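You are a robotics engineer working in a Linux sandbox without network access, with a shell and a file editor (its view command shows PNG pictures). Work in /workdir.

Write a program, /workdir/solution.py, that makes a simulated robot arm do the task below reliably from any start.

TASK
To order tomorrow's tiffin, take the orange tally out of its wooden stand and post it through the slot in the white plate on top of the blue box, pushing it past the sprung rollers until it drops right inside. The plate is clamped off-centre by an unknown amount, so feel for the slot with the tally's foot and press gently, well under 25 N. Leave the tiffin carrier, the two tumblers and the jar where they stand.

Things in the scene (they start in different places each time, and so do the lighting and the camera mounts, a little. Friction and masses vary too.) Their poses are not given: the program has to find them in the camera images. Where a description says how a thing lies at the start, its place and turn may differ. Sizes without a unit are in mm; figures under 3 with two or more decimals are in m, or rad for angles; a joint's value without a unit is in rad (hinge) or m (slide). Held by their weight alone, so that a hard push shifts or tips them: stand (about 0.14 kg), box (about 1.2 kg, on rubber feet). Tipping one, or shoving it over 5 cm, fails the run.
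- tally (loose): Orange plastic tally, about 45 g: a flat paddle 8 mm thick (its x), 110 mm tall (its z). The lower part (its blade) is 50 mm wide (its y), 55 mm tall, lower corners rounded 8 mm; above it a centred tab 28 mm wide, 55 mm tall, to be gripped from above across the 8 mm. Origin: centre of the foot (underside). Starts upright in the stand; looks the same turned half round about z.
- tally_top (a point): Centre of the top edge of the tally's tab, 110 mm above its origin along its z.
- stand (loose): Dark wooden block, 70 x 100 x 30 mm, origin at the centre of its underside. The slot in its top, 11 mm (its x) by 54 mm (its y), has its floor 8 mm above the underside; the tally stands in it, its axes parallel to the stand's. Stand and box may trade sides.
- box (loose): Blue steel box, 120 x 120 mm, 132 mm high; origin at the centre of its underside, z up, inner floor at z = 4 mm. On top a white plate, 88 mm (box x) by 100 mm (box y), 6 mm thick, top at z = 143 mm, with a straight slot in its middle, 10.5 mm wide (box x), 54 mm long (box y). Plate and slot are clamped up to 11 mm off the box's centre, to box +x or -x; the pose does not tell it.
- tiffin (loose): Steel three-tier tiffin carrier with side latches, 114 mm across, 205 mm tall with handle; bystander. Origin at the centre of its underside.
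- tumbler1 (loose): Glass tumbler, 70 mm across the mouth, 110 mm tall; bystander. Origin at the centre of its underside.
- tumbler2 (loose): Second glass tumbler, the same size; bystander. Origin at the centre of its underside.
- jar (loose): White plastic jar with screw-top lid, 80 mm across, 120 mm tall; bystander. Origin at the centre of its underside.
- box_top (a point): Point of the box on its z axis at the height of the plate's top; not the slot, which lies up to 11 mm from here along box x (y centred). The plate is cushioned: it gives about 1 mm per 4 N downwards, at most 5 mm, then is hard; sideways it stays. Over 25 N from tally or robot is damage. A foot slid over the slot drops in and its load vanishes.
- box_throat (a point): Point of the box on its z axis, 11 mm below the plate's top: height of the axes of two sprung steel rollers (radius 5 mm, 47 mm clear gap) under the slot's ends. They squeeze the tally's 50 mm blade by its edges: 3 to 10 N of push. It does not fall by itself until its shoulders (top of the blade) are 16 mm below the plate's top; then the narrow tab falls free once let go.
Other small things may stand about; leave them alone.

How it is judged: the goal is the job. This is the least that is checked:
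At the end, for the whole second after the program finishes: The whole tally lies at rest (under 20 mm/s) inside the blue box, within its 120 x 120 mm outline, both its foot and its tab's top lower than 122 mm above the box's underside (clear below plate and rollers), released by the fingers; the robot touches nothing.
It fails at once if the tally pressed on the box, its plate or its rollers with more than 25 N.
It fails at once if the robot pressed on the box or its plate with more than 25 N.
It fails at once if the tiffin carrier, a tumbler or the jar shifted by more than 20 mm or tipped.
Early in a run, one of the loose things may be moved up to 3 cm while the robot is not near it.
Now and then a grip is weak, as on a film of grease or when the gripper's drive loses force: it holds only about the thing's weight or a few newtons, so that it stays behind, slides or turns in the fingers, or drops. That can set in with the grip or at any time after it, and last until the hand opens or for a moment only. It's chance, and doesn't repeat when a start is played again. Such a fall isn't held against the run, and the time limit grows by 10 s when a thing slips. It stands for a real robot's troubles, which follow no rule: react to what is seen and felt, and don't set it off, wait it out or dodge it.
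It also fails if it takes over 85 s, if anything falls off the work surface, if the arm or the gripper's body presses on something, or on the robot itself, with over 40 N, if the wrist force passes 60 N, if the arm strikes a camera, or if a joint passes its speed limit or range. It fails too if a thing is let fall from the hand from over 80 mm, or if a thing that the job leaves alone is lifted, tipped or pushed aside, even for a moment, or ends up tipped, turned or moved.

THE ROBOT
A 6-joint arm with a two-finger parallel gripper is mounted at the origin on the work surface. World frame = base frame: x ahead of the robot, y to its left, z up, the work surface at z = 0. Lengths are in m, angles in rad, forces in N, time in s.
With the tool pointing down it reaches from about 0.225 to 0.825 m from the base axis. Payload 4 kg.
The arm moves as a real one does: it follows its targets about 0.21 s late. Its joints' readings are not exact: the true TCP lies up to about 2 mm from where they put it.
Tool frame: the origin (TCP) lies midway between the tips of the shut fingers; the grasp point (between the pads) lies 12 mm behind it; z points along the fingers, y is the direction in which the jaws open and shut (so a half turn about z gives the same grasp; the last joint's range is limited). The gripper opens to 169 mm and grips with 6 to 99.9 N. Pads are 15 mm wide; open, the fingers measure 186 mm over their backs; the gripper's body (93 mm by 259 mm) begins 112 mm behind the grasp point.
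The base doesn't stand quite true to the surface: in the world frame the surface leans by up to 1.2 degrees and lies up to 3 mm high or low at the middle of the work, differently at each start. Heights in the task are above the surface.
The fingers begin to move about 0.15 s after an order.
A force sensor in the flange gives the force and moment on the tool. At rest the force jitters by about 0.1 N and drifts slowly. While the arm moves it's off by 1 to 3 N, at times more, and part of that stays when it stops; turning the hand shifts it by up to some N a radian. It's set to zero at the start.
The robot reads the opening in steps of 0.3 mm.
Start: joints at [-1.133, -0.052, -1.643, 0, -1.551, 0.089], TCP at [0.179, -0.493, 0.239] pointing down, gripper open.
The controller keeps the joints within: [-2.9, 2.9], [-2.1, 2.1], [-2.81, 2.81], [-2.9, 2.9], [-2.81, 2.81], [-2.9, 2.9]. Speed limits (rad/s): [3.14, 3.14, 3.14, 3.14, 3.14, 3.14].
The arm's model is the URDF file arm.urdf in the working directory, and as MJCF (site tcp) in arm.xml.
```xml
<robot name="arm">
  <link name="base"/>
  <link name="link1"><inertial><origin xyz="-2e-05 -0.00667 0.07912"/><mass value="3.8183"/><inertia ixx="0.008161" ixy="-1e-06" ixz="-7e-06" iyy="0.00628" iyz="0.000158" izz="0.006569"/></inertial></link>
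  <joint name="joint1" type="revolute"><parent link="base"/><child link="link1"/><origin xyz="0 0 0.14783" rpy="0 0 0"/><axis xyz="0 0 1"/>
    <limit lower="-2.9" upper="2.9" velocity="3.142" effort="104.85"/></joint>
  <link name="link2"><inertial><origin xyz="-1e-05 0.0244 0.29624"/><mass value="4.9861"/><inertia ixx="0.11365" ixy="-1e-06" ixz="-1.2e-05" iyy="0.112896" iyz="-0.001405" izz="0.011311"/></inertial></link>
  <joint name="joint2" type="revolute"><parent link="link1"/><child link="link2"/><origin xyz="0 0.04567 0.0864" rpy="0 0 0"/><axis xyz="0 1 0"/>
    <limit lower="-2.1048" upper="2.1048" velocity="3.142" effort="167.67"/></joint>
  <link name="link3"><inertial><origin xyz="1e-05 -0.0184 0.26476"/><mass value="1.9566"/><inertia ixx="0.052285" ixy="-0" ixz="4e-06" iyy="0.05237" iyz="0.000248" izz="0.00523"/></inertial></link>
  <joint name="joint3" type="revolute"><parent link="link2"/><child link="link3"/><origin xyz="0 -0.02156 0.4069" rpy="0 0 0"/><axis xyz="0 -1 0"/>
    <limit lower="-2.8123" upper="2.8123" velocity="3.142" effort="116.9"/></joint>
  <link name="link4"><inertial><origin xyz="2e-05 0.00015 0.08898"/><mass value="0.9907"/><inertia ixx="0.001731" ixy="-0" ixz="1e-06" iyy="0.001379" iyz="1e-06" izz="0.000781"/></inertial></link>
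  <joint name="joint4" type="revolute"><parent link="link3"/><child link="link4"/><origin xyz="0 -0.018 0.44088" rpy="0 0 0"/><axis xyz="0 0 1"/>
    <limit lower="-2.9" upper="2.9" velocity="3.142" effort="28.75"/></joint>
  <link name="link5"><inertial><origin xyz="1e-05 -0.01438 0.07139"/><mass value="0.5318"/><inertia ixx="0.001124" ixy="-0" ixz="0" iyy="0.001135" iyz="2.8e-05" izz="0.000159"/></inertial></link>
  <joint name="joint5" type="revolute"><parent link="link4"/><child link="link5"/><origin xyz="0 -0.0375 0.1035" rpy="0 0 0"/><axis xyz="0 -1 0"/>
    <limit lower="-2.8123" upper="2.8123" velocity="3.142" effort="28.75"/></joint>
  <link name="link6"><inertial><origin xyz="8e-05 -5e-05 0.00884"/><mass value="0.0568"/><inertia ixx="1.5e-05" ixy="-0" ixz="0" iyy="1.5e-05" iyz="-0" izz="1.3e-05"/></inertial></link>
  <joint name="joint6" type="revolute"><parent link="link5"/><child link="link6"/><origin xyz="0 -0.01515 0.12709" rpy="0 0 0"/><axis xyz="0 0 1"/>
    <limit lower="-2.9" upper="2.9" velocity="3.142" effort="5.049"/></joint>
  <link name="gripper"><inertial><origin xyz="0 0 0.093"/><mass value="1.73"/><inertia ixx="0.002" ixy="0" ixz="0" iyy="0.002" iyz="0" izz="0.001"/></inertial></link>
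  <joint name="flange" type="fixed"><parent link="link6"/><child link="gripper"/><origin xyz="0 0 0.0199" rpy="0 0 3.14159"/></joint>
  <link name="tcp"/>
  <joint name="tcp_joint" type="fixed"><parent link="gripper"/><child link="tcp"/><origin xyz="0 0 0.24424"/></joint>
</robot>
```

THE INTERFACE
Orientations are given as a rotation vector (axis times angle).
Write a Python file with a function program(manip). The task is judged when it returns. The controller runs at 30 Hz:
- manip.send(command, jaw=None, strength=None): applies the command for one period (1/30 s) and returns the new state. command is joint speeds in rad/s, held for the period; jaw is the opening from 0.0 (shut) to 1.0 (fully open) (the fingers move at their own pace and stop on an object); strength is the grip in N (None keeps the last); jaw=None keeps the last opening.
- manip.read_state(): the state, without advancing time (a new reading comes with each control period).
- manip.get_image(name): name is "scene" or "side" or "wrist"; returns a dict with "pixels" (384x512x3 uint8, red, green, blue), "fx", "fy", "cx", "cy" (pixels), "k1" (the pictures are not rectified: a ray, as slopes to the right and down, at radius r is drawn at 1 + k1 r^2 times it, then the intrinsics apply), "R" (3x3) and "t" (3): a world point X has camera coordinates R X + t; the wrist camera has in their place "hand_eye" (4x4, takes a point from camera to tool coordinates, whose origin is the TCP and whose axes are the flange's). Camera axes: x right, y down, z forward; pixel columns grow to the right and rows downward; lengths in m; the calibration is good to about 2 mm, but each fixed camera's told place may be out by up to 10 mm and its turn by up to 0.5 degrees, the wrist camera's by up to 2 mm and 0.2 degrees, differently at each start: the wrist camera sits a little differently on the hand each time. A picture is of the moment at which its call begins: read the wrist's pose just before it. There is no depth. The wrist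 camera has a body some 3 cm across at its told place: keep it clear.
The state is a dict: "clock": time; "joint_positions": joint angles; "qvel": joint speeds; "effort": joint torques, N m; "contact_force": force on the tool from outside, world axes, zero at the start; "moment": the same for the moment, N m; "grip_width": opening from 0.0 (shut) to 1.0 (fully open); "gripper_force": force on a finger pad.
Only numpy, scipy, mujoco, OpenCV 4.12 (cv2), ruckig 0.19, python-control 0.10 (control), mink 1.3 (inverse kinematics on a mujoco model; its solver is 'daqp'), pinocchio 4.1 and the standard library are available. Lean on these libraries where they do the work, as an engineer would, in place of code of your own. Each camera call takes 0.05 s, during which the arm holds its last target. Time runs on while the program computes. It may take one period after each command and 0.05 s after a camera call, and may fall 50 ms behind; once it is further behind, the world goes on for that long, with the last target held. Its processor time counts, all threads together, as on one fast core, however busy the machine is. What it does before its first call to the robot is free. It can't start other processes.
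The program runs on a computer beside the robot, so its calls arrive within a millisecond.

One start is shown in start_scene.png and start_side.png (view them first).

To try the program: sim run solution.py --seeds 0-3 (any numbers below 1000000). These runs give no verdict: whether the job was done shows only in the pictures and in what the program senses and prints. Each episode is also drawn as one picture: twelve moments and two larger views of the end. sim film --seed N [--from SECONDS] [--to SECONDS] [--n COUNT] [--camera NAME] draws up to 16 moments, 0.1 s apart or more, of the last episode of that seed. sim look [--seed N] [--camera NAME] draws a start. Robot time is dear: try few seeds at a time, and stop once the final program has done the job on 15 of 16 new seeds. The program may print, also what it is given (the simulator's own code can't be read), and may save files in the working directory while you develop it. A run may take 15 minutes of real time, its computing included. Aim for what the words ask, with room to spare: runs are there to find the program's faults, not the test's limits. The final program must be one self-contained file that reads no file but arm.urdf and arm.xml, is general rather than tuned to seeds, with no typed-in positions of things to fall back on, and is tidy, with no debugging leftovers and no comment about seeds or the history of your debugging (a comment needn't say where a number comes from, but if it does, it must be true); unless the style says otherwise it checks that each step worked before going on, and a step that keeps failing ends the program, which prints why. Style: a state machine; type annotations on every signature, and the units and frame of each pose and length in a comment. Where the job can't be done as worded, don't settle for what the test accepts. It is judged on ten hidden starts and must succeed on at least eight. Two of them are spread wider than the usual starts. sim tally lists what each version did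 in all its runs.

View /workdir/start_scene.png

View /workdir/start_side.png

```bash
cd /workdir; ls -la; cat arm.xml; sim --help; nproc; python3 -V
```

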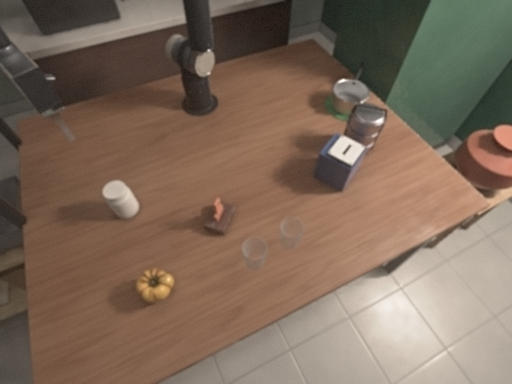

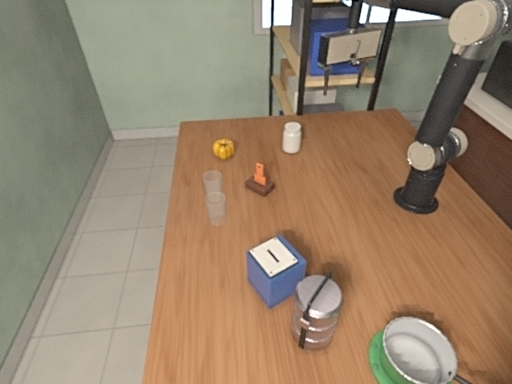

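```text
total 520
drwxr-xr-x  3 agent agent   4096 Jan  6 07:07 .
drwxr-xr-x 23 root  root    4096 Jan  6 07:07 ..
-rw-r--r--  1 agent agent   3042 Jan  1  1970 arm.urdf
-rw-r--r--  1 agent agent   2086 Jan  1  1970 arm.xml
drwxr-xr-x  2 agent agent   4096 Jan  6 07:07 pics
-rw-r--r--  1 agent agent 241985 Jan  1  1970 start_scene.png
-rw-r--r--  1 agent agent 266130 Jan  1  1970 start_side.png
<mujoco model="arm">
  <compiler angle="radian" eulerseq="XYZ"/>
  <worldbody>
    <body name="link1" pos="0 0 0.14783" euler="0 0 0">
      <joint name="joint1" axis="0 0 1" range="-2.9 2.9" armature="0.595"/>
      <inertial pos="-2e-05 -0.00667 0.07912" mass="3.8183" fullinertia="0.008161 0.00628 0.006569 -1e-06 -7e-06 0.000158"/>
      <body name="link2" pos="0 0.04567 0.0864" euler="0 0 0">
        <joint name="joint2" axis="0 1 0" range="-2.1048 2.1048" armature="1.03"/>
        <inertial pos="-1e-05 0.0244 0.29624" mass="4.9861" fullinertia="0.11365 0.112896 0.011311 -1e-06 -1.2e-05 -0.001405"/>
        <body name="link3" pos="0 -0.02156 0.4069" euler="0 0 0">
          <joint name="joint3" axis="0 -1 0" range="-2.8123 2.8123" armature="0.488"/>
          <inertial pos="1e-05 -0.0184 0.26476" mass="1.9566" fullinertia="0.052285 0.05237 0.00523 -0 4e-06 0.000248"/>
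          <body name="link4" pos="0 -0.018 0.44088" euler="0 0 0">
            <joint name="joint4" axis="0 0 1" range="-2.9 2.9" armature="0.0502"/>
            <inertial pos="2e-05 0.00015 0.08898" mass="0.9907" fullinertia="0.001731 0.001379 0.000781 -0 1e-06 1e-06"/>
            <body name="link5" pos="0 -0.0375 0.1035" euler="0 0 0">
              <joint name="joint5" axis="0 -1 0" range="-2.8123 2.8123" armature="0.0492"/>
              <inertial pos="1e-05 -0.01438 0.07139" mass="0.5318" fullinertia="0.001124 0.001135 0.000159 -0 0 2.8e-05"/>
              <body name="link6" pos="0 -0.01515 0.12709" euler="0 0 0">
                <joint name="joint6" axis="0 0 1" range="-2.9 2.9" armature="0.00808"/>
                <inertial pos="8e-05 -5e-05 0.00884" mass="0.0568" fullinertia="1.5e-05 1.5e-05 1.3e-05 -0 0 -0"/>
                <body name="gripper" pos="0 0 0.0199" euler="0 0 3.14159">
                  <inertial pos="0 0 0.093" mass="1.73" diaginertia="0.002 0.002 0.001"/>
                  <site name="tcp" pos="0 0 0.24424"/>
                </body>
              </body>
            </body>
          </body>
        </body>
      </body>
    </body>
  </worldbody>
</mujoco>usage: sim [-h] {run,look,film,tally} ...

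positional arguments:
  {run,look,film,tally}

options:
  -h, --help            show this help message and exit
4
Python 3.13.15
```

```bash
cd /workdir; sim run --help; sim look --help; sim film --help; for s in 1 2 3 4 5 6; do sim look --seed $s; done; sim look --seed 1 --camera wrist; ls pics
```

```text
usage: sim run [-h] [--seeds SEEDS] [--film] program

positional arguments:
  program

options:
  -h, --help     show this help message and exit
  --seeds SEEDS
  --film
usage: sim look [-h] [--seed SEED] [--camera CAMERA]

options:
  -h, --help       show this help message and exit
  --seed SEED
  --camera CAMERA
usage: sim film [-h] [--seed SEED] [--from START] [--to STOP] [--n N]
                [--camera CAMERA]

options:
  -h, --help       show this help message and exit
  --seed SEED
  --from START
  --to STOP
  --n N
  --camera CAMERA
picture: /workdir/pics/look_1.png
picture: /workdir/pics/look_2.png
picture: /workdir/pics/look_3.png
picture: /workdir/pics/look_4.png
picture: /workdir/pics/look_5.png
picture: /workdir/pics/look_6.png
picture: /workdir/pics/look_7.png
look_1.png
look_2.png
look_3.png
look_4.png
look_5.png
look_6.png
look_7.png
```

```bash
cd /workdir; python3 -c "
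import cv2,numpy as np
ims=[cv2.imread(f'pics/look_{i}.png') for i in range(1,8)]
print([i.shape for i in ims])
cv2.imwrite('m.png',np.vstack([np.hstack(ims[0:3]),np.hstack(ims[3:6])]))
"
```

View /workdir/m.png

View /workdir/pics/look_7.png

```text
[(384, 512, 3), (384, 512, 3), (384, 512, 3), (384, 512, 3), (384, 512, 3), (384, 512, 3), (384, 512, 3)]
```

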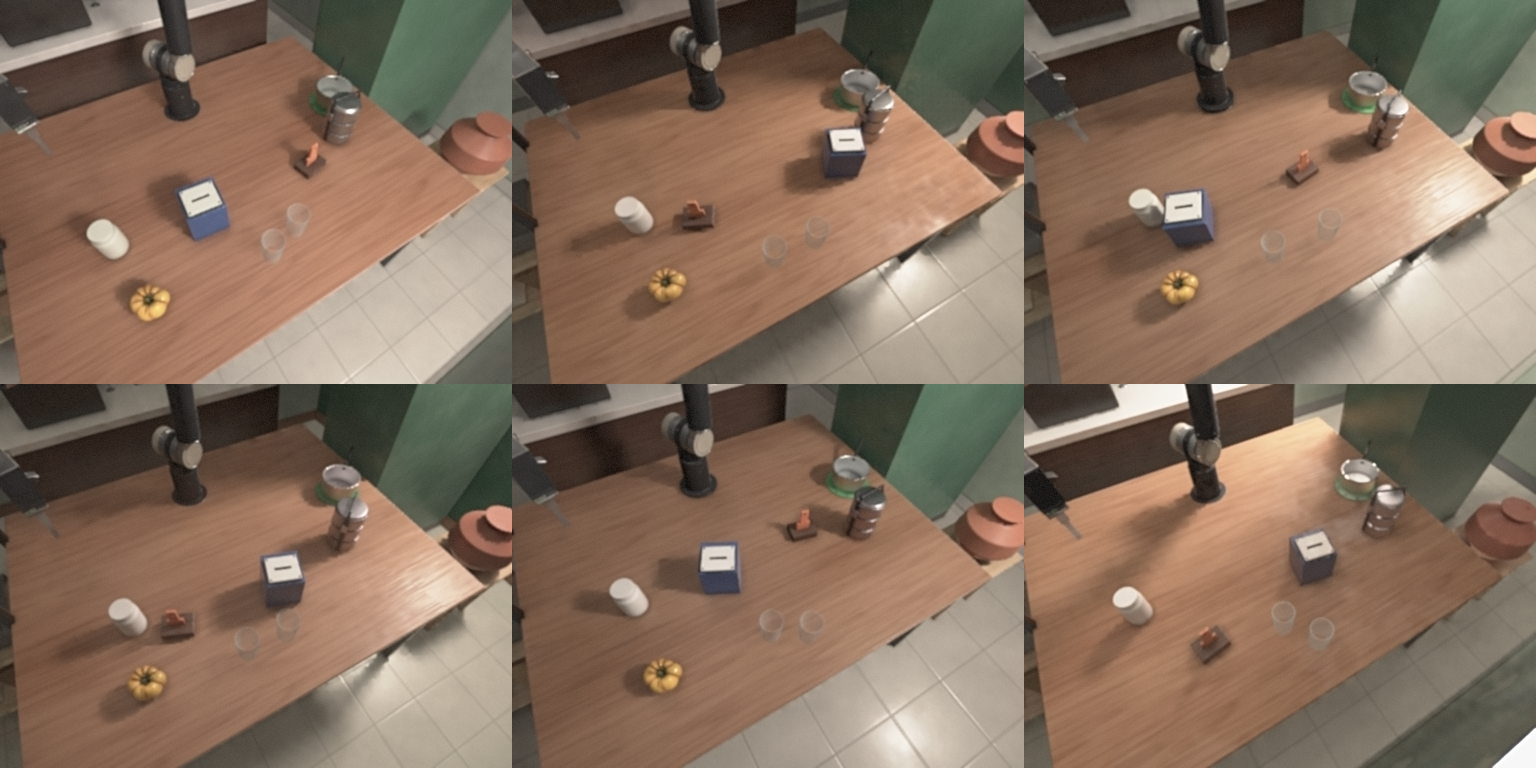

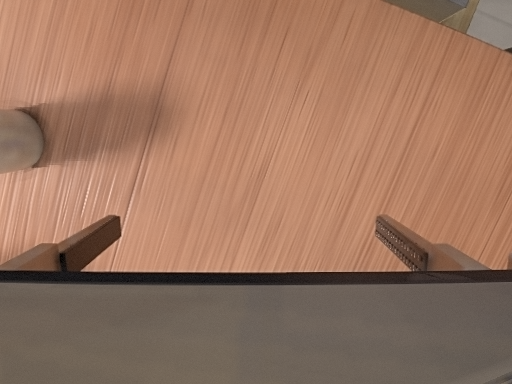

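```bash
cd /workdir; mkdir -p dev; cat > dev/probe.py <<'E'
import numpy as np, pickle
def program(manip):
    s=manip.read_state(); print(s)
    out={}
    for n in ("scene","side","wrist"):
        im=manip.get_image(n); out[n]=im
        print(n,{k:np.round(v,4).tolist() for k,v in im.items() if k!='pixels'})
    q0=np.array(s['joint_positions'])
    for i in range(45):
        s=manip.send([0.3 if i<15 else 0,0,0,0,0,0],jaw=0.2 if i<25 else 0.0,strength=40)
        print(round(s['clock'],3),np.round(np.array(s['joint_positions'])-q0,4),np.round(s['contact_force'],2),round(s['grip_width'],3),round(s['gripper_force'],1))
    out['w2']=manip.get_image('wrist')
    pickle.dump(out,open('/workdir/dev/p%d.pkl'%int(abs(out['scene']['t'][0])*1e5),'wb'))
E
sim run dev/probe.py --seeds 1; ls dev pics
```

```text
seed 1: ran (3.0 s)
  peaks (forces smoothed over 0.04 s; joint_speed as a share of its limit): {'wrist_N': 2.4, 'joint_speed': 0.09}
  printed:
    {'clock': 0.0, 'joint_positions': array([-1.13468501, -0.05252432, -1.6453235 ,  0.00357074, -1.55258976,
            0.08915592]), 'qvel': array([-0.00024466,  0.00027443, -0.00194326, -0.00027644,  0.00165678,
            0.00170751]), 'effort': array([ 3.20230518e-01, -2.44901968e+01,  2.21836825e+01, -1.29414601e+00,
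            1.25210626e-02,  4.77636345e-03]), 'contact_force': array([0., 0., 0.]), 'moment': array([0.00580007, 0.00386649, 0.00218553]), 'gripper_force': 0.0, 'grip_width': 0.9993494203927134}
    scene {'fx': 297.2, 'fy': 297.2, 'cx': 257.3948, 'cy': 192.8623, 'k1': -0.02, 'R': [[0.5151, 0.8571, -0.0014], [0.7065, -0.4255, -0.5655], [-0.4853, 0.2903, -0.8247]], 't': [-0.3307, -0.3667, 1.292]}
    side {'fx': 331.2908, 'fy': 331.2908, 'cx': 255.1979, 'cy': 194.5094, 'k1': 0.0329, 'R': [[-0.9949, 0.1013, 0.0011], [0.0634, 0.6313, -0.7729], [-0.079, -0.7689, -0.6345]], 't': [0.6101, 0.0367, 1.2752]}
    wrist {'fx': 350.8705, 'fy': 350.8705, 'cx': 256.7973, 'cy': 191.9077, 'k1': -0.0586, 'hand_eye': [[-0.0003, -0.9808, -0.1948, 0.0675], [1.0, -0.0003, -0.0003, 0.0059], [0.0002, -0.1948, 0.9808, -0.2241], [0.0, 0.0, 0.0, 1.0]]}
    0.183 [-0. -0. -0.  0. -0.  0.] [0.05 0.06 0.07] 0.999 0.0
    0.217 [ 0.0001 -0.     -0.     -0.     -0.      0.    ] [-0.73 -0.21  0.17] 0.999 0.0
    0.25 [ 0.0011 -0.     -0.     -0.0002 -0.      0.0005] [-1.31 -0.29 -0.45] 0.999 0.0
    0.283 [ 0.0037 -0.      0.     -0.0005 -0.      0.0021] [-1.04  0.19  0.12] 0.999 0.0
    0.317 [ 0.0078 -0.     -0.     -0.0009 -0.      0.0019] [-1.15  0.11  0.7 ] 0.994 0.0
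    0.35 [ 0.0132 -0.      0.     -0.0012 -0.      0.0015] [-0.92  0.01  0.29] 0.967 0.0
    0.383 [ 0.0198 -0.     -0.     -0.0014 -0.      0.0016] [-1.28 -0.76 -0.55] 0.929 0.0
    0.417 [ 0.0273 -0.     -0.     -0.0016 -0.      0.0016] [-1.18  0.74  0.39] 0.886 0.0
    0.45 [ 0.0355 -0.     -0.     -0.0017  0.      0.0014] [-0.9   0.32  0.49] 0.837 0.0
    0.483 [ 0.0442 -0.     -0.     -0.0019  0.0002  0.0012] [0.16 0.86 0.28] 0.79 0.0
    0.517 [ 0.0533 -0.      0.     -0.0021  0.0005  0.0009] [-1.34  0.56  0.68] 0.74 0.0
    0.55 [ 0.0628 -0.      0.     -0.0022  0.0007  0.0008] [0.09 0.83 0.42] 0.691 0.0
    0.583 [ 0.0724 -0.      0.0001 -0.0023  0.0008  0.0006] [ 0.28  1.4  -0.01] 0.64 0.0
    0.617 [ 0.0822 -0.      0.0003 -0.0025  0.0009  0.0005] [-0.2   0.55 -0.34] 0.592 0.0
    0.65 [ 0.092  -0.      0.0006 -0.0026  0.0011  0.0003] [ 0.18  0.77 -0.71] 0.541 0.0
    0.683 [ 0.1019 -0.      0.0008 -0.0027  0.0012  0.0002] [ 0.03  0.68 -0.79] 0.491 0.0
    0.717 [ 1.117e-01 -0.000e+00  1.000e-03 -2.800e-03  1.300e-03  1.000e-04] [ 0.19  0.35 -1.23] 0.442 0.0
    0.75 [ 0.1212 -0.      0.0012 -0.0027  0.0013  0.    ] [ 0.44  1.18 -1.54] 0.391 0.0
    0.783 [ 1.303e-01 -0.000e+00  1.400e-03 -2.800e-03  1.400e-03 -1.000e-04] [ 0.51  1.06 -0.53] 0.341 0.0
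    0.817 [ 0.1365 -0.      0.0015 -0.0026  0.0017 -0.0024] [ 1.71  2.13 -0.45] 0.292 0.0
    0.85 [ 0.1407 -0.      0.0016 -0.003   0.0018 -0.0058] [0.29 0.2  0.28] 0.247 0.0
    0.883 [ 0.1441 -0.      0.0017 -0.003   0.0017 -0.0044] [ 0.75  1.31 -0.1 ] 0.224 0.0
    0.917 [ 0.1464 -0.      0.0018 -0.003   0.0016 -0.004 ] [0.43 1.26 0.23] 0.211 0.0
    0.95 [ 0.1481 -0.      0.0018 -0.003   0.0015 -0.0035] [ 0.45  1.65 -0.  ] 0.206 0.0
    0.983 [ 0.1493 -0.      0.0019 -0.0032  0.0015 -0.0031] [0.24 1.17 0.21] 0.202 0.0
    1.017 [ 0.15   -0.      0.0019 -0.0034  0.0015 -0.0027] [0.17 0.84 0.47] 0.202 0.0
    1.05 [ 0.1505 -0.      0.002  -0.0035  0.0015 -0.0024] [0.1  0.6  0.46] 0.2 0.0
    1.083 [ 0.1507 -0.      0.002  -0.0036  0.0015 -0.0021] [0.18 0.74 0.38] 0.2 0.0
    1.117 [ 0.1507 -0.      0.002  -0.0036  0.0015 -0.0019] [0.27 0.68 0.27] 0.2 0.0
    1.15 [ 0.1505 -0.      0.002  -0.0036  0.0015 -0.0017] [0.19 0.73 0.11] 0.195 0.0
    1.183 [ 0.15   -0.      0.0021 -0.0036  0.0015 -0.0016] [0.24 0.99 0.41] 0.168 0.0
    1.217 [ 0.1493 -0.      0.0021 -0.0036  0.0015 -0.0014] [0.44 0.83 0.62] 0.13 0.0
    1.25 [ 0.1484 -0.      0.0021 -0.0036  0.0015 -0.0013] [0.69 0.85 0.59] 0.085 0.0
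    1.283 [ 0.1484 -0.      0.0021 -0.0042  0.0015 -0.0006] [-0.1   0.53  0.45] 0.043 0.0
    1.317 [ 0.1487 -0.      0.0021 -0.0042  0.0016 -0.0004] [0.89 1.21 0.84] 0.022 0.0
    1.35 [ 0.1488 -0.      0.0021 -0.0042  0.0016 -0.0004] [0.13 0.4  0.51] 0.011 0.0
    1.383 [ 0.1491 -0.      0.0021 -0.0042  0.0016 -0.0004] [0.6  0.98 0.91] 0.005 0.0
    1.417 [ 0.1493 -0.      0.0021 -0.0042  0.0017 -0.0004] [0.5  0.7  0.52] 0.004 0.0
    1.45 [ 0.1496 -0.      0.0021 -0.0042  0.0017 -0.0004] [0.58 0.83 0.55] 0.004 0.0
    1.483 [ 0.1498 -0.      0.0021 -0.0042  0.0017 -0.0004] [0.56 0.59 0.73] 0.004 0.0
    1.517 [ 0.1501 -0.      0.0021 -0.0042  0.0017 -0.0004] [0.26 0.59 0.72] 0.004 0.0
    1.55 [ 0.1503 -0.      0.0021 -0.0042  0.0017 -0.0004] [0.67 0.7  0.75] 0.004 0.0
    1.583 [ 0.1505 -0.      0.0021 -0.0042  0.0017 -0.0004] [0.45 0.74 0.55] 0.004 0.0
    1.617 [ 0.1507 -0.      0.0021 -0.0042  0.0017 -0.0004] [0.59 1.05 0.66] 0.004 0.0
    1.65 [ 0.1509 -0.      0.0021 -0.0042  0.0017 -0.0004] [0.5  0.93 0.58] 0.004 0.0
seed 1 drawn, picture: /workdir/pics/film_1_1.png
1 run
dev:
p33070.pkl
probe.py

pics:
film_1_1.png
look_1.png
look_2.png
look_3.png
look_4.png
look_5.png
look_6.png
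look_7.png
```

```bash
cd /workdir; for s in 1 2 3 4 5 6 7 8 9; do sim look --seed $s --camera side; done >/dev/null; python3 -c "
import cv2,numpy as np,pickle
ims=[cv2.imread(f'pics/look_{i}.png') for i in range(8,17)]
cv2.imwrite('m.png',np.vstack([np.hstack(ims[0:3]),np.hstack(ims[3:6]),np.hstack(ims[6:9])]))
d=pickle.load(open('dev/p33070.pkl','rb'))
cv2.imwrite('m2.png',cv2.resize(d['w2']['pixels'][...,::-1],None,fx=2,fy=2))
"
```

View /workdir/m.png

View /workdir/m2.png

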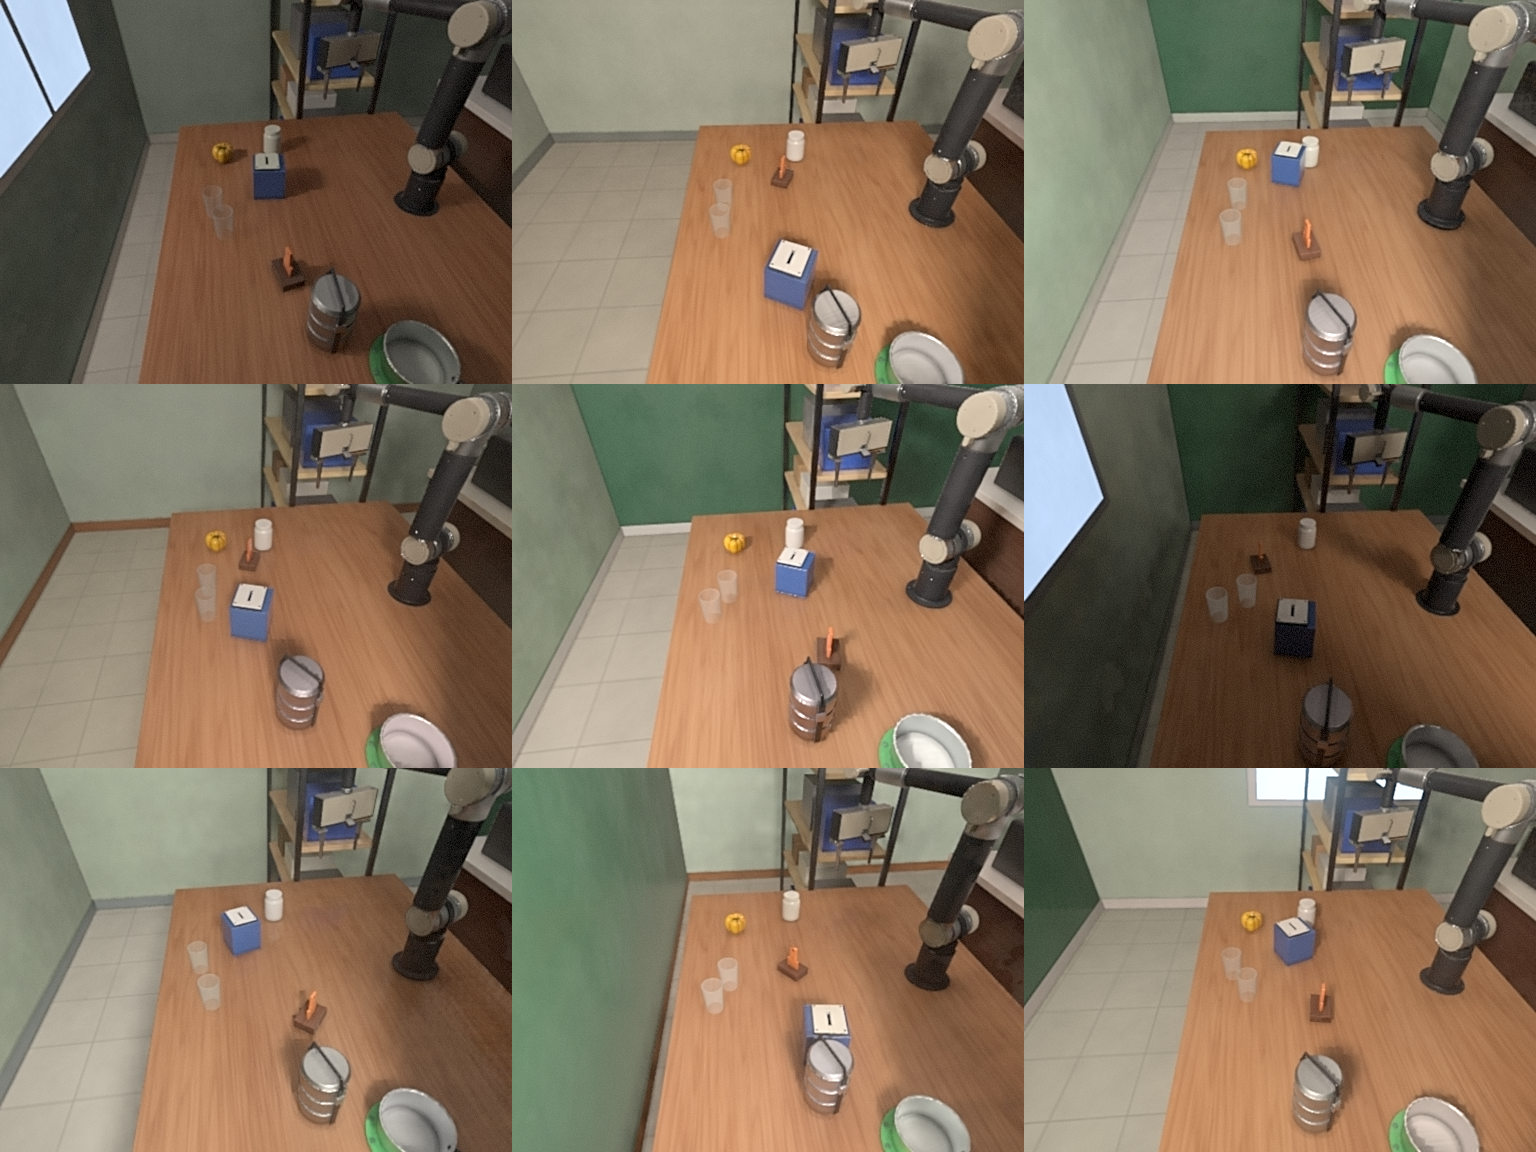

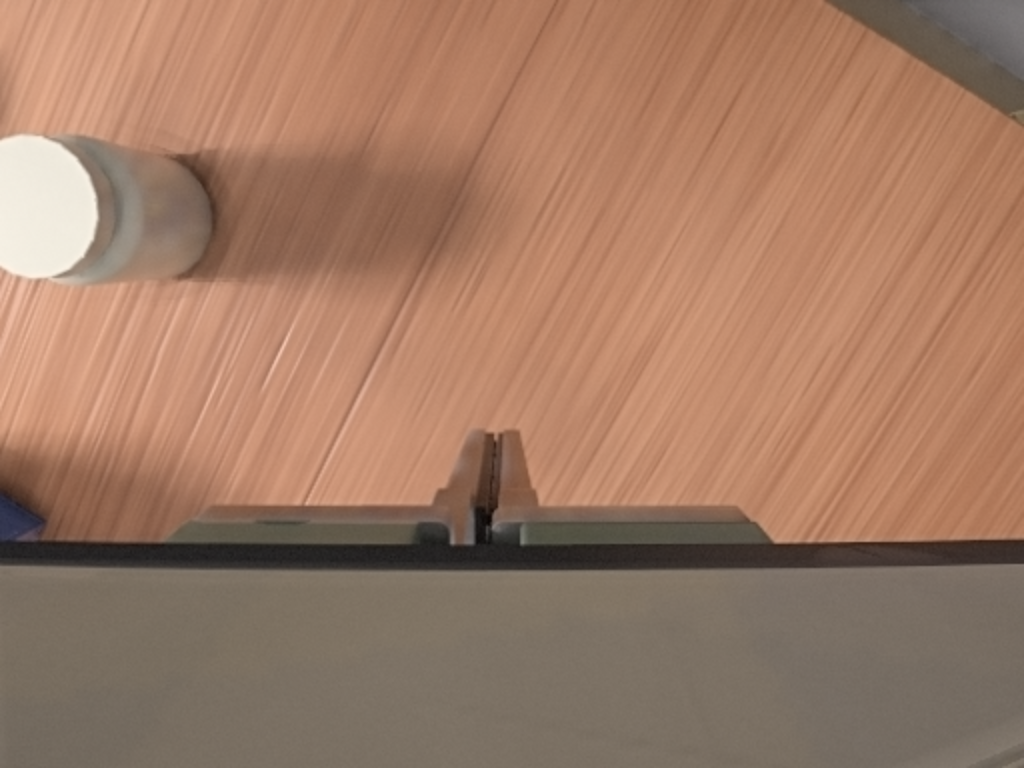

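```bash
cd /workdir; cat > dev/col.py <<'E'
import cv2,numpy as np
ims=[cv2.imread(f'pics/look_{i}.png') for i in [1,2,3,4,5,6,8,9,10,13,14,15]]
o=[]
for im in ims:
    f=cv2.GaussianBlur(im.astype(np.float32),(0,0),0.7)+4
    b,g,r=f[...,0],f[...,1],f[...,2]
    a=np.log(r/g); c=np.log(g/b)
    m=np.median(a[150:300,150:400]); mc=np.median(c[150:300,150:400])
    print(m,mc)
    v=np.dstack([np.clip(np.log(b/r)*400,0,255),np.clip((c-mc)*300,0,255),np.clip((a-m)*700,0,255)]).astype(np.uint8)
    o.append(v)
cv2.imwrite('m.png',np.vstack([np.hstack(o[i:i+3]) for i in range(0,12,3)]))
E
python3 dev/col.py
```

View /workdir/m.png

```text
0.30724585 0.20610236
0.2901798 0.2356903
0.24502063 0.19630697
0.26828933 0.19284487
0.26303124 0.20028248
0.28081298 0.23386873
0.38958067 0.33544564
0.35075176 0.37904572
0.30552864 0.31563917
0.38329098 0.42407414
0.31041065 0.3002892
0.3225628 0.30498523
```

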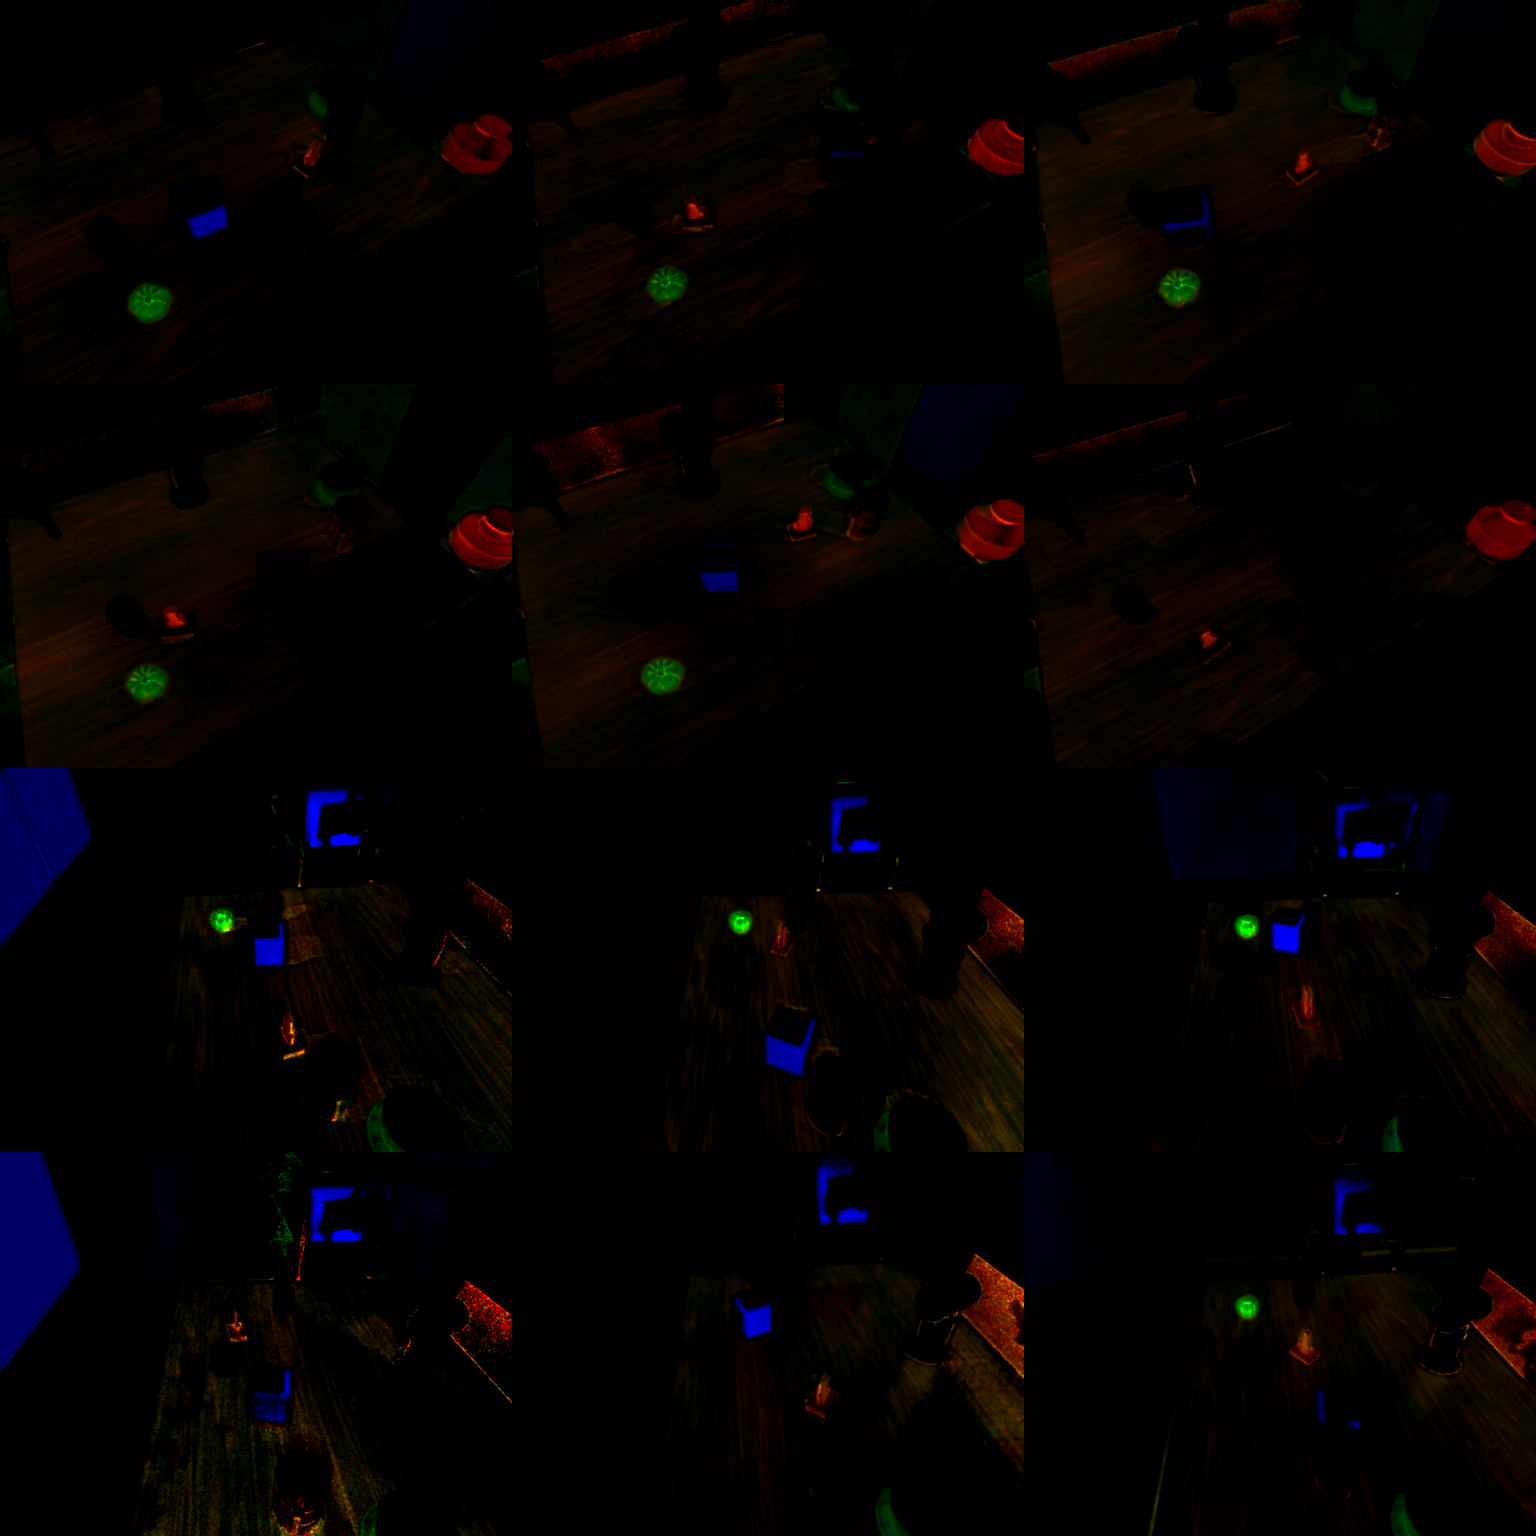

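```bash
cd /workdir; cat > dev/base.py <<'E'
import numpy as np, mujoco, cv2, pickle
from scipy.spatial.transform import Rotation as Rot
DT=1/30
class Arm:
    def __init__(s,manip):
        s.m=mujoco.MjModel.from_xml_path('arm.xml'); s.d=mujoco.MjData(s.m); s.manip=manip
        s.st=manip.read_state(); s.qc=np.array(s.st['joint_positions']); s.log=[]
    def fk(s,q):
        s.d.qpos[:]=q; mujoco.mj_kinematics(s.m,s.d); T=np.eye(4); T[:3,:3]=s.d.site_xmat[0].reshape(3,3); T[:3,3]=s.d.site_xpos[0]; return T
    def ik(s,T,q):
        q=q.copy(); J=np.zeros((6,6))
        for i in range(50):
            C=s.fk(q); e=np.r_[T[:3,3]-C[:3,3],Rot.from_matrix(T[:3,:3]@C[:3,:3].T).as_rotvec()]
            if np.abs(e).max()<1e-6: break
            mujoco.mj_comPos(s.m,s.d); mujoco.mj_jacSite(s.m,s.d,J[:3],J[3:],0)
            dq=np.linalg.solve(J,e); q+=dq*min(1,0.3/np.abs(dq).max())
        return q
    def step(s,q,**k):
        s.st=s.manip.send((q-s.qc)/DT,**k); s.qc=q.copy(); s.log.append((s.qc,s.st))
    def move(s,T,dur,wait=0.7,**k):
        q0=s.qc.copy(); q1=s.ik(T,q0); n=int(dur/DT)
        for i in range(1,n+1):
            u=i/n; s.step(q0+(q1-q0)*(10*u**3-15*u**4+6*u**5),**k)
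        for i in range(int(wait/DT)): s.step(q1,**k)
    def shot(s,n):
        T=s.fk(s.manip.read_state()['joint_positions']); im=s.manip.get_image(n); im['T']=T; im['name']=n; return im
def down(p,yaw):
    T=np.eye(4); c,s=np.cos(yaw),np.sin(yaw); T[:3,:3]=[[c,s,0],[s,-c,0],[0,0,-1]]; T[:3,3]=p; return T
E
cat dev/base.py > dev/c1.py; cat >> dev/c1.py <<'E'
def program(manip):
    a=Arm(manip); print(a.fk(a.qc).round(3))
    ims=[a.shot('scene'),a.shot('side')]
    T=a.fk(a.qc); yaw=np.arctan2(T[1,0],T[0,0]); y0=0 if abs(yaw+1.13)<1.5 else np.pi
    for y in (-0.2,0,0.2):
        a.move(down([0.46,y,0.32],y0),2 if y<0 else 1.2,jaw=1.0); ims.append(a.shot('wrist')); print(a.qc.round(3),(a.st['joint_positions']-a.qc).round(4),a.st['contact_force'].round(2))
    pickle.dump((ims,a.log),open('/workdir/dev/s%d.pkl'%int(abs(ims[0]['t'][0])*1e5),'wb'))
E
sim run dev/c1.py --seeds 1-6; ls -tr dev
```

```text
seed 1: ran (8.05 s)
  peaks (forces smoothed over 0.04 s; joint_speed as a share of its limit): {'wrist_N': 1.81, 'joint_speed': 0.24}
  printed:
    [[ 0.34  -0.94   0.002  0.179]
     [-0.94  -0.34   0.005 -0.492]
     [-0.004 -0.003 -1.     0.237]
     [ 0.     0.     0.     1.   ]]
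    [-0.317 -0.099 -1.537  0.    -1.704 -0.317] [ 0.0001  0.0001  0.0021 -0.0037  0.0017 -0.0006] [ 1.17  5.21 -0.52]
    [ 0.101 -0.201 -1.627 -0.    -1.715  0.101] [ 0.001   0.0001  0.0022 -0.0037  0.0017 -0.0004] [ 1.38  4.69 -0.19]
    [ 0.503 -0.099 -1.537  0.    -1.704  0.503] [ 0.0011 -0.      0.0021 -0.0037  0.0013 -0.0004] [ 1.3   4.65 -0.02]
seed 2: ran (8.05 s)
  peaks (forces smoothed over 0.04 s; joint_speed as a share of its limit): {'wrist_N': 1.91, 'joint_speed': 0.25}
  printed:
    [[ 0.344 -0.939  0.002  0.181]
     [-0.939 -0.344  0.005 -0.491]
     [-0.004 -0.003 -1.     0.237]
     [ 0.     0.     0.     1.   ]]
    [-0.317 -0.099 -1.537  0.    -1.704 -0.317] [-0.0018  0.0001  0.0021 -0.0035  0.0013  0.001 ] [-0.47  1.25  0.04]
    [ 0.101 -0.201 -1.627 -0.    -1.715  0.101] [-0.0019  0.0001  0.0022 -0.0037  0.0017  0.0011] [0.73 1.36 0.69]
    [ 0.503 -0.099 -1.537  0.    -1.704  0.503] [-0.0019 -0.      0.0021 -0.003   0.002   0.0011] [ 0.2   0.46 -0.31]
seed 3: ran (8.05 s)
  peaks (forces smoothed over 0.04 s; joint_speed as a share of its limit): {'wrist_N': 1.8, 'joint_speed': 0.25}
  printed:
    [[ 0.345 -0.939  0.003  0.181]
     [-0.939 -0.345  0.002 -0.492]
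     [-0.001 -0.003 -1.     0.237]
     [ 0.     0.     0.     1.   ]]
    [-0.317 -0.099 -1.537  0.    -1.704 -0.317] [-0.0019  0.0001  0.0021 -0.0036 -0.0017  0.0017] [-1.98 -0.93 -1.26]
    [ 0.101 -0.201 -1.627 -0.    -1.715  0.101] [-0.002   0.0001  0.0022 -0.0038 -0.0017  0.0018] [-1.9  -0.69 -0.15]
    [ 0.503 -0.099 -1.537  0.    -1.704  0.503] [-0.0045 -0.      0.0021 -0.0034 -0.0018  0.0021] [-1.32 -0.59  0.26]
seed 4: ran (8.05 s)
  peaks (forces smoothed over 0.04 s; joint_speed as a share of its limit): {'wrist_N': 1.95, 'joint_speed': 0.24}
  printed:
    [[ 0.341 -0.94   0.003  0.181]
     [-0.94  -0.341  0.002 -0.493]
     [-0.    -0.004 -1.     0.238]
     [ 0.     0.     0.     1.   ]]
    [-0.317 -0.099 -1.537 -0.    -1.704 -0.317] [-0.0028  0.0001  0.0001 -0.0039  0.0001 -0.0002] [ 3.14 -0.73  0.45]
    [ 0.101 -0.201 -1.627 -0.    -1.715  0.101] [-0.0005  0.0001  0.0001 -0.0038  0.0001 -0.0003] [ 4.2  -1.44  0.19]
    [ 0.503 -0.099 -1.537 -0.    -1.704  0.503] [-0.0005 -0.      0.     -0.0036 -0.0005 -0.0003] [ 3.88 -2.07  0.42]
seed 5: ran (8.05 s)
  peaks (forces smoothed over 0.04 s; joint_speed as a share of its limit): {'wrist_N': 2.12, 'joint_speed': 0.25}
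  printed:
    [[ 0.344 -0.939  0.002  0.181]
     [-0.939 -0.344  0.003 -0.492]
     [-0.002 -0.003 -1.     0.238]
     [ 0.     0.     0.     1.   ]]
    [-0.317 -0.099 -1.537  0.    -1.704 -0.317] [-0.0018  0.0001  0.0001 -0.0035  0.0017  0.0008] [-1.8  -3.05  0.23]
    [ 0.101 -0.201 -1.627 -0.    -1.715  0.101] [-0.0019  0.0001  0.0001 -0.0038  0.0017  0.0009] [-0.99 -3.04  0.63]
    [ 0.503 -0.099 -1.537  0.    -1.704  0.503] [-0.0019 -0.      0.     -0.0029  0.002   0.0009] [-1.02 -2.85 -0.  ]
seed 6: ran (8.05 s)
  peaks (forces smoothed over 0.04 s; joint_speed as a share of its limit): {'wrist_N': 1.95, 'joint_speed': 0.24}
  printed:
    [[ 0.34  -0.94   0.002  0.179]
     [-0.94  -0.34   0.005 -0.492]
     [-0.004 -0.003 -1.     0.237]
     [ 0.     0.     0.     1.   ]]
    [-0.317 -0.099 -1.537  0.    -1.704 -0.317] [ 0.0012  0.0001  0.0021 -0.0037  0.0017 -0.0003] [-4.46 -1.28 -0.38]
    [ 0.101 -0.201 -1.627 -0.    -1.715  0.101] [ 0.0011  0.0001  0.0022 -0.0042  0.0017 -0.0002] [-4.38 -1.98 -0.05]
    [ 0.503 -0.099 -1.537 -0.    -1.704  0.503] [ 0.0011 -0.      0.0021 -0.0031  0.0012 -0.0001] [-4.61 -1.28 -0.51]
seed 1 drawn, picture: /workdir/pics/film_7_1.png
seed 2 drawn, picture: /workdir/pics/film_7_2.png
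seed 3 drawn, picture: /workdir/pics/film_7_3.png
seed 4 drawn, picture: /workdir/pics/film_7_4.png
seed 5 drawn, picture: /workdir/pics/film_7_5.png
seed 6 drawn, picture: /workdir/pics/film_7_6.png
6 run
probe.py
p33070.pkl
col.py
base.py
c1.py
s29793.pkl
s33070.pkl
s28979.pkl
s28356.pkl
s30484.pkl
s32187.pkl
```

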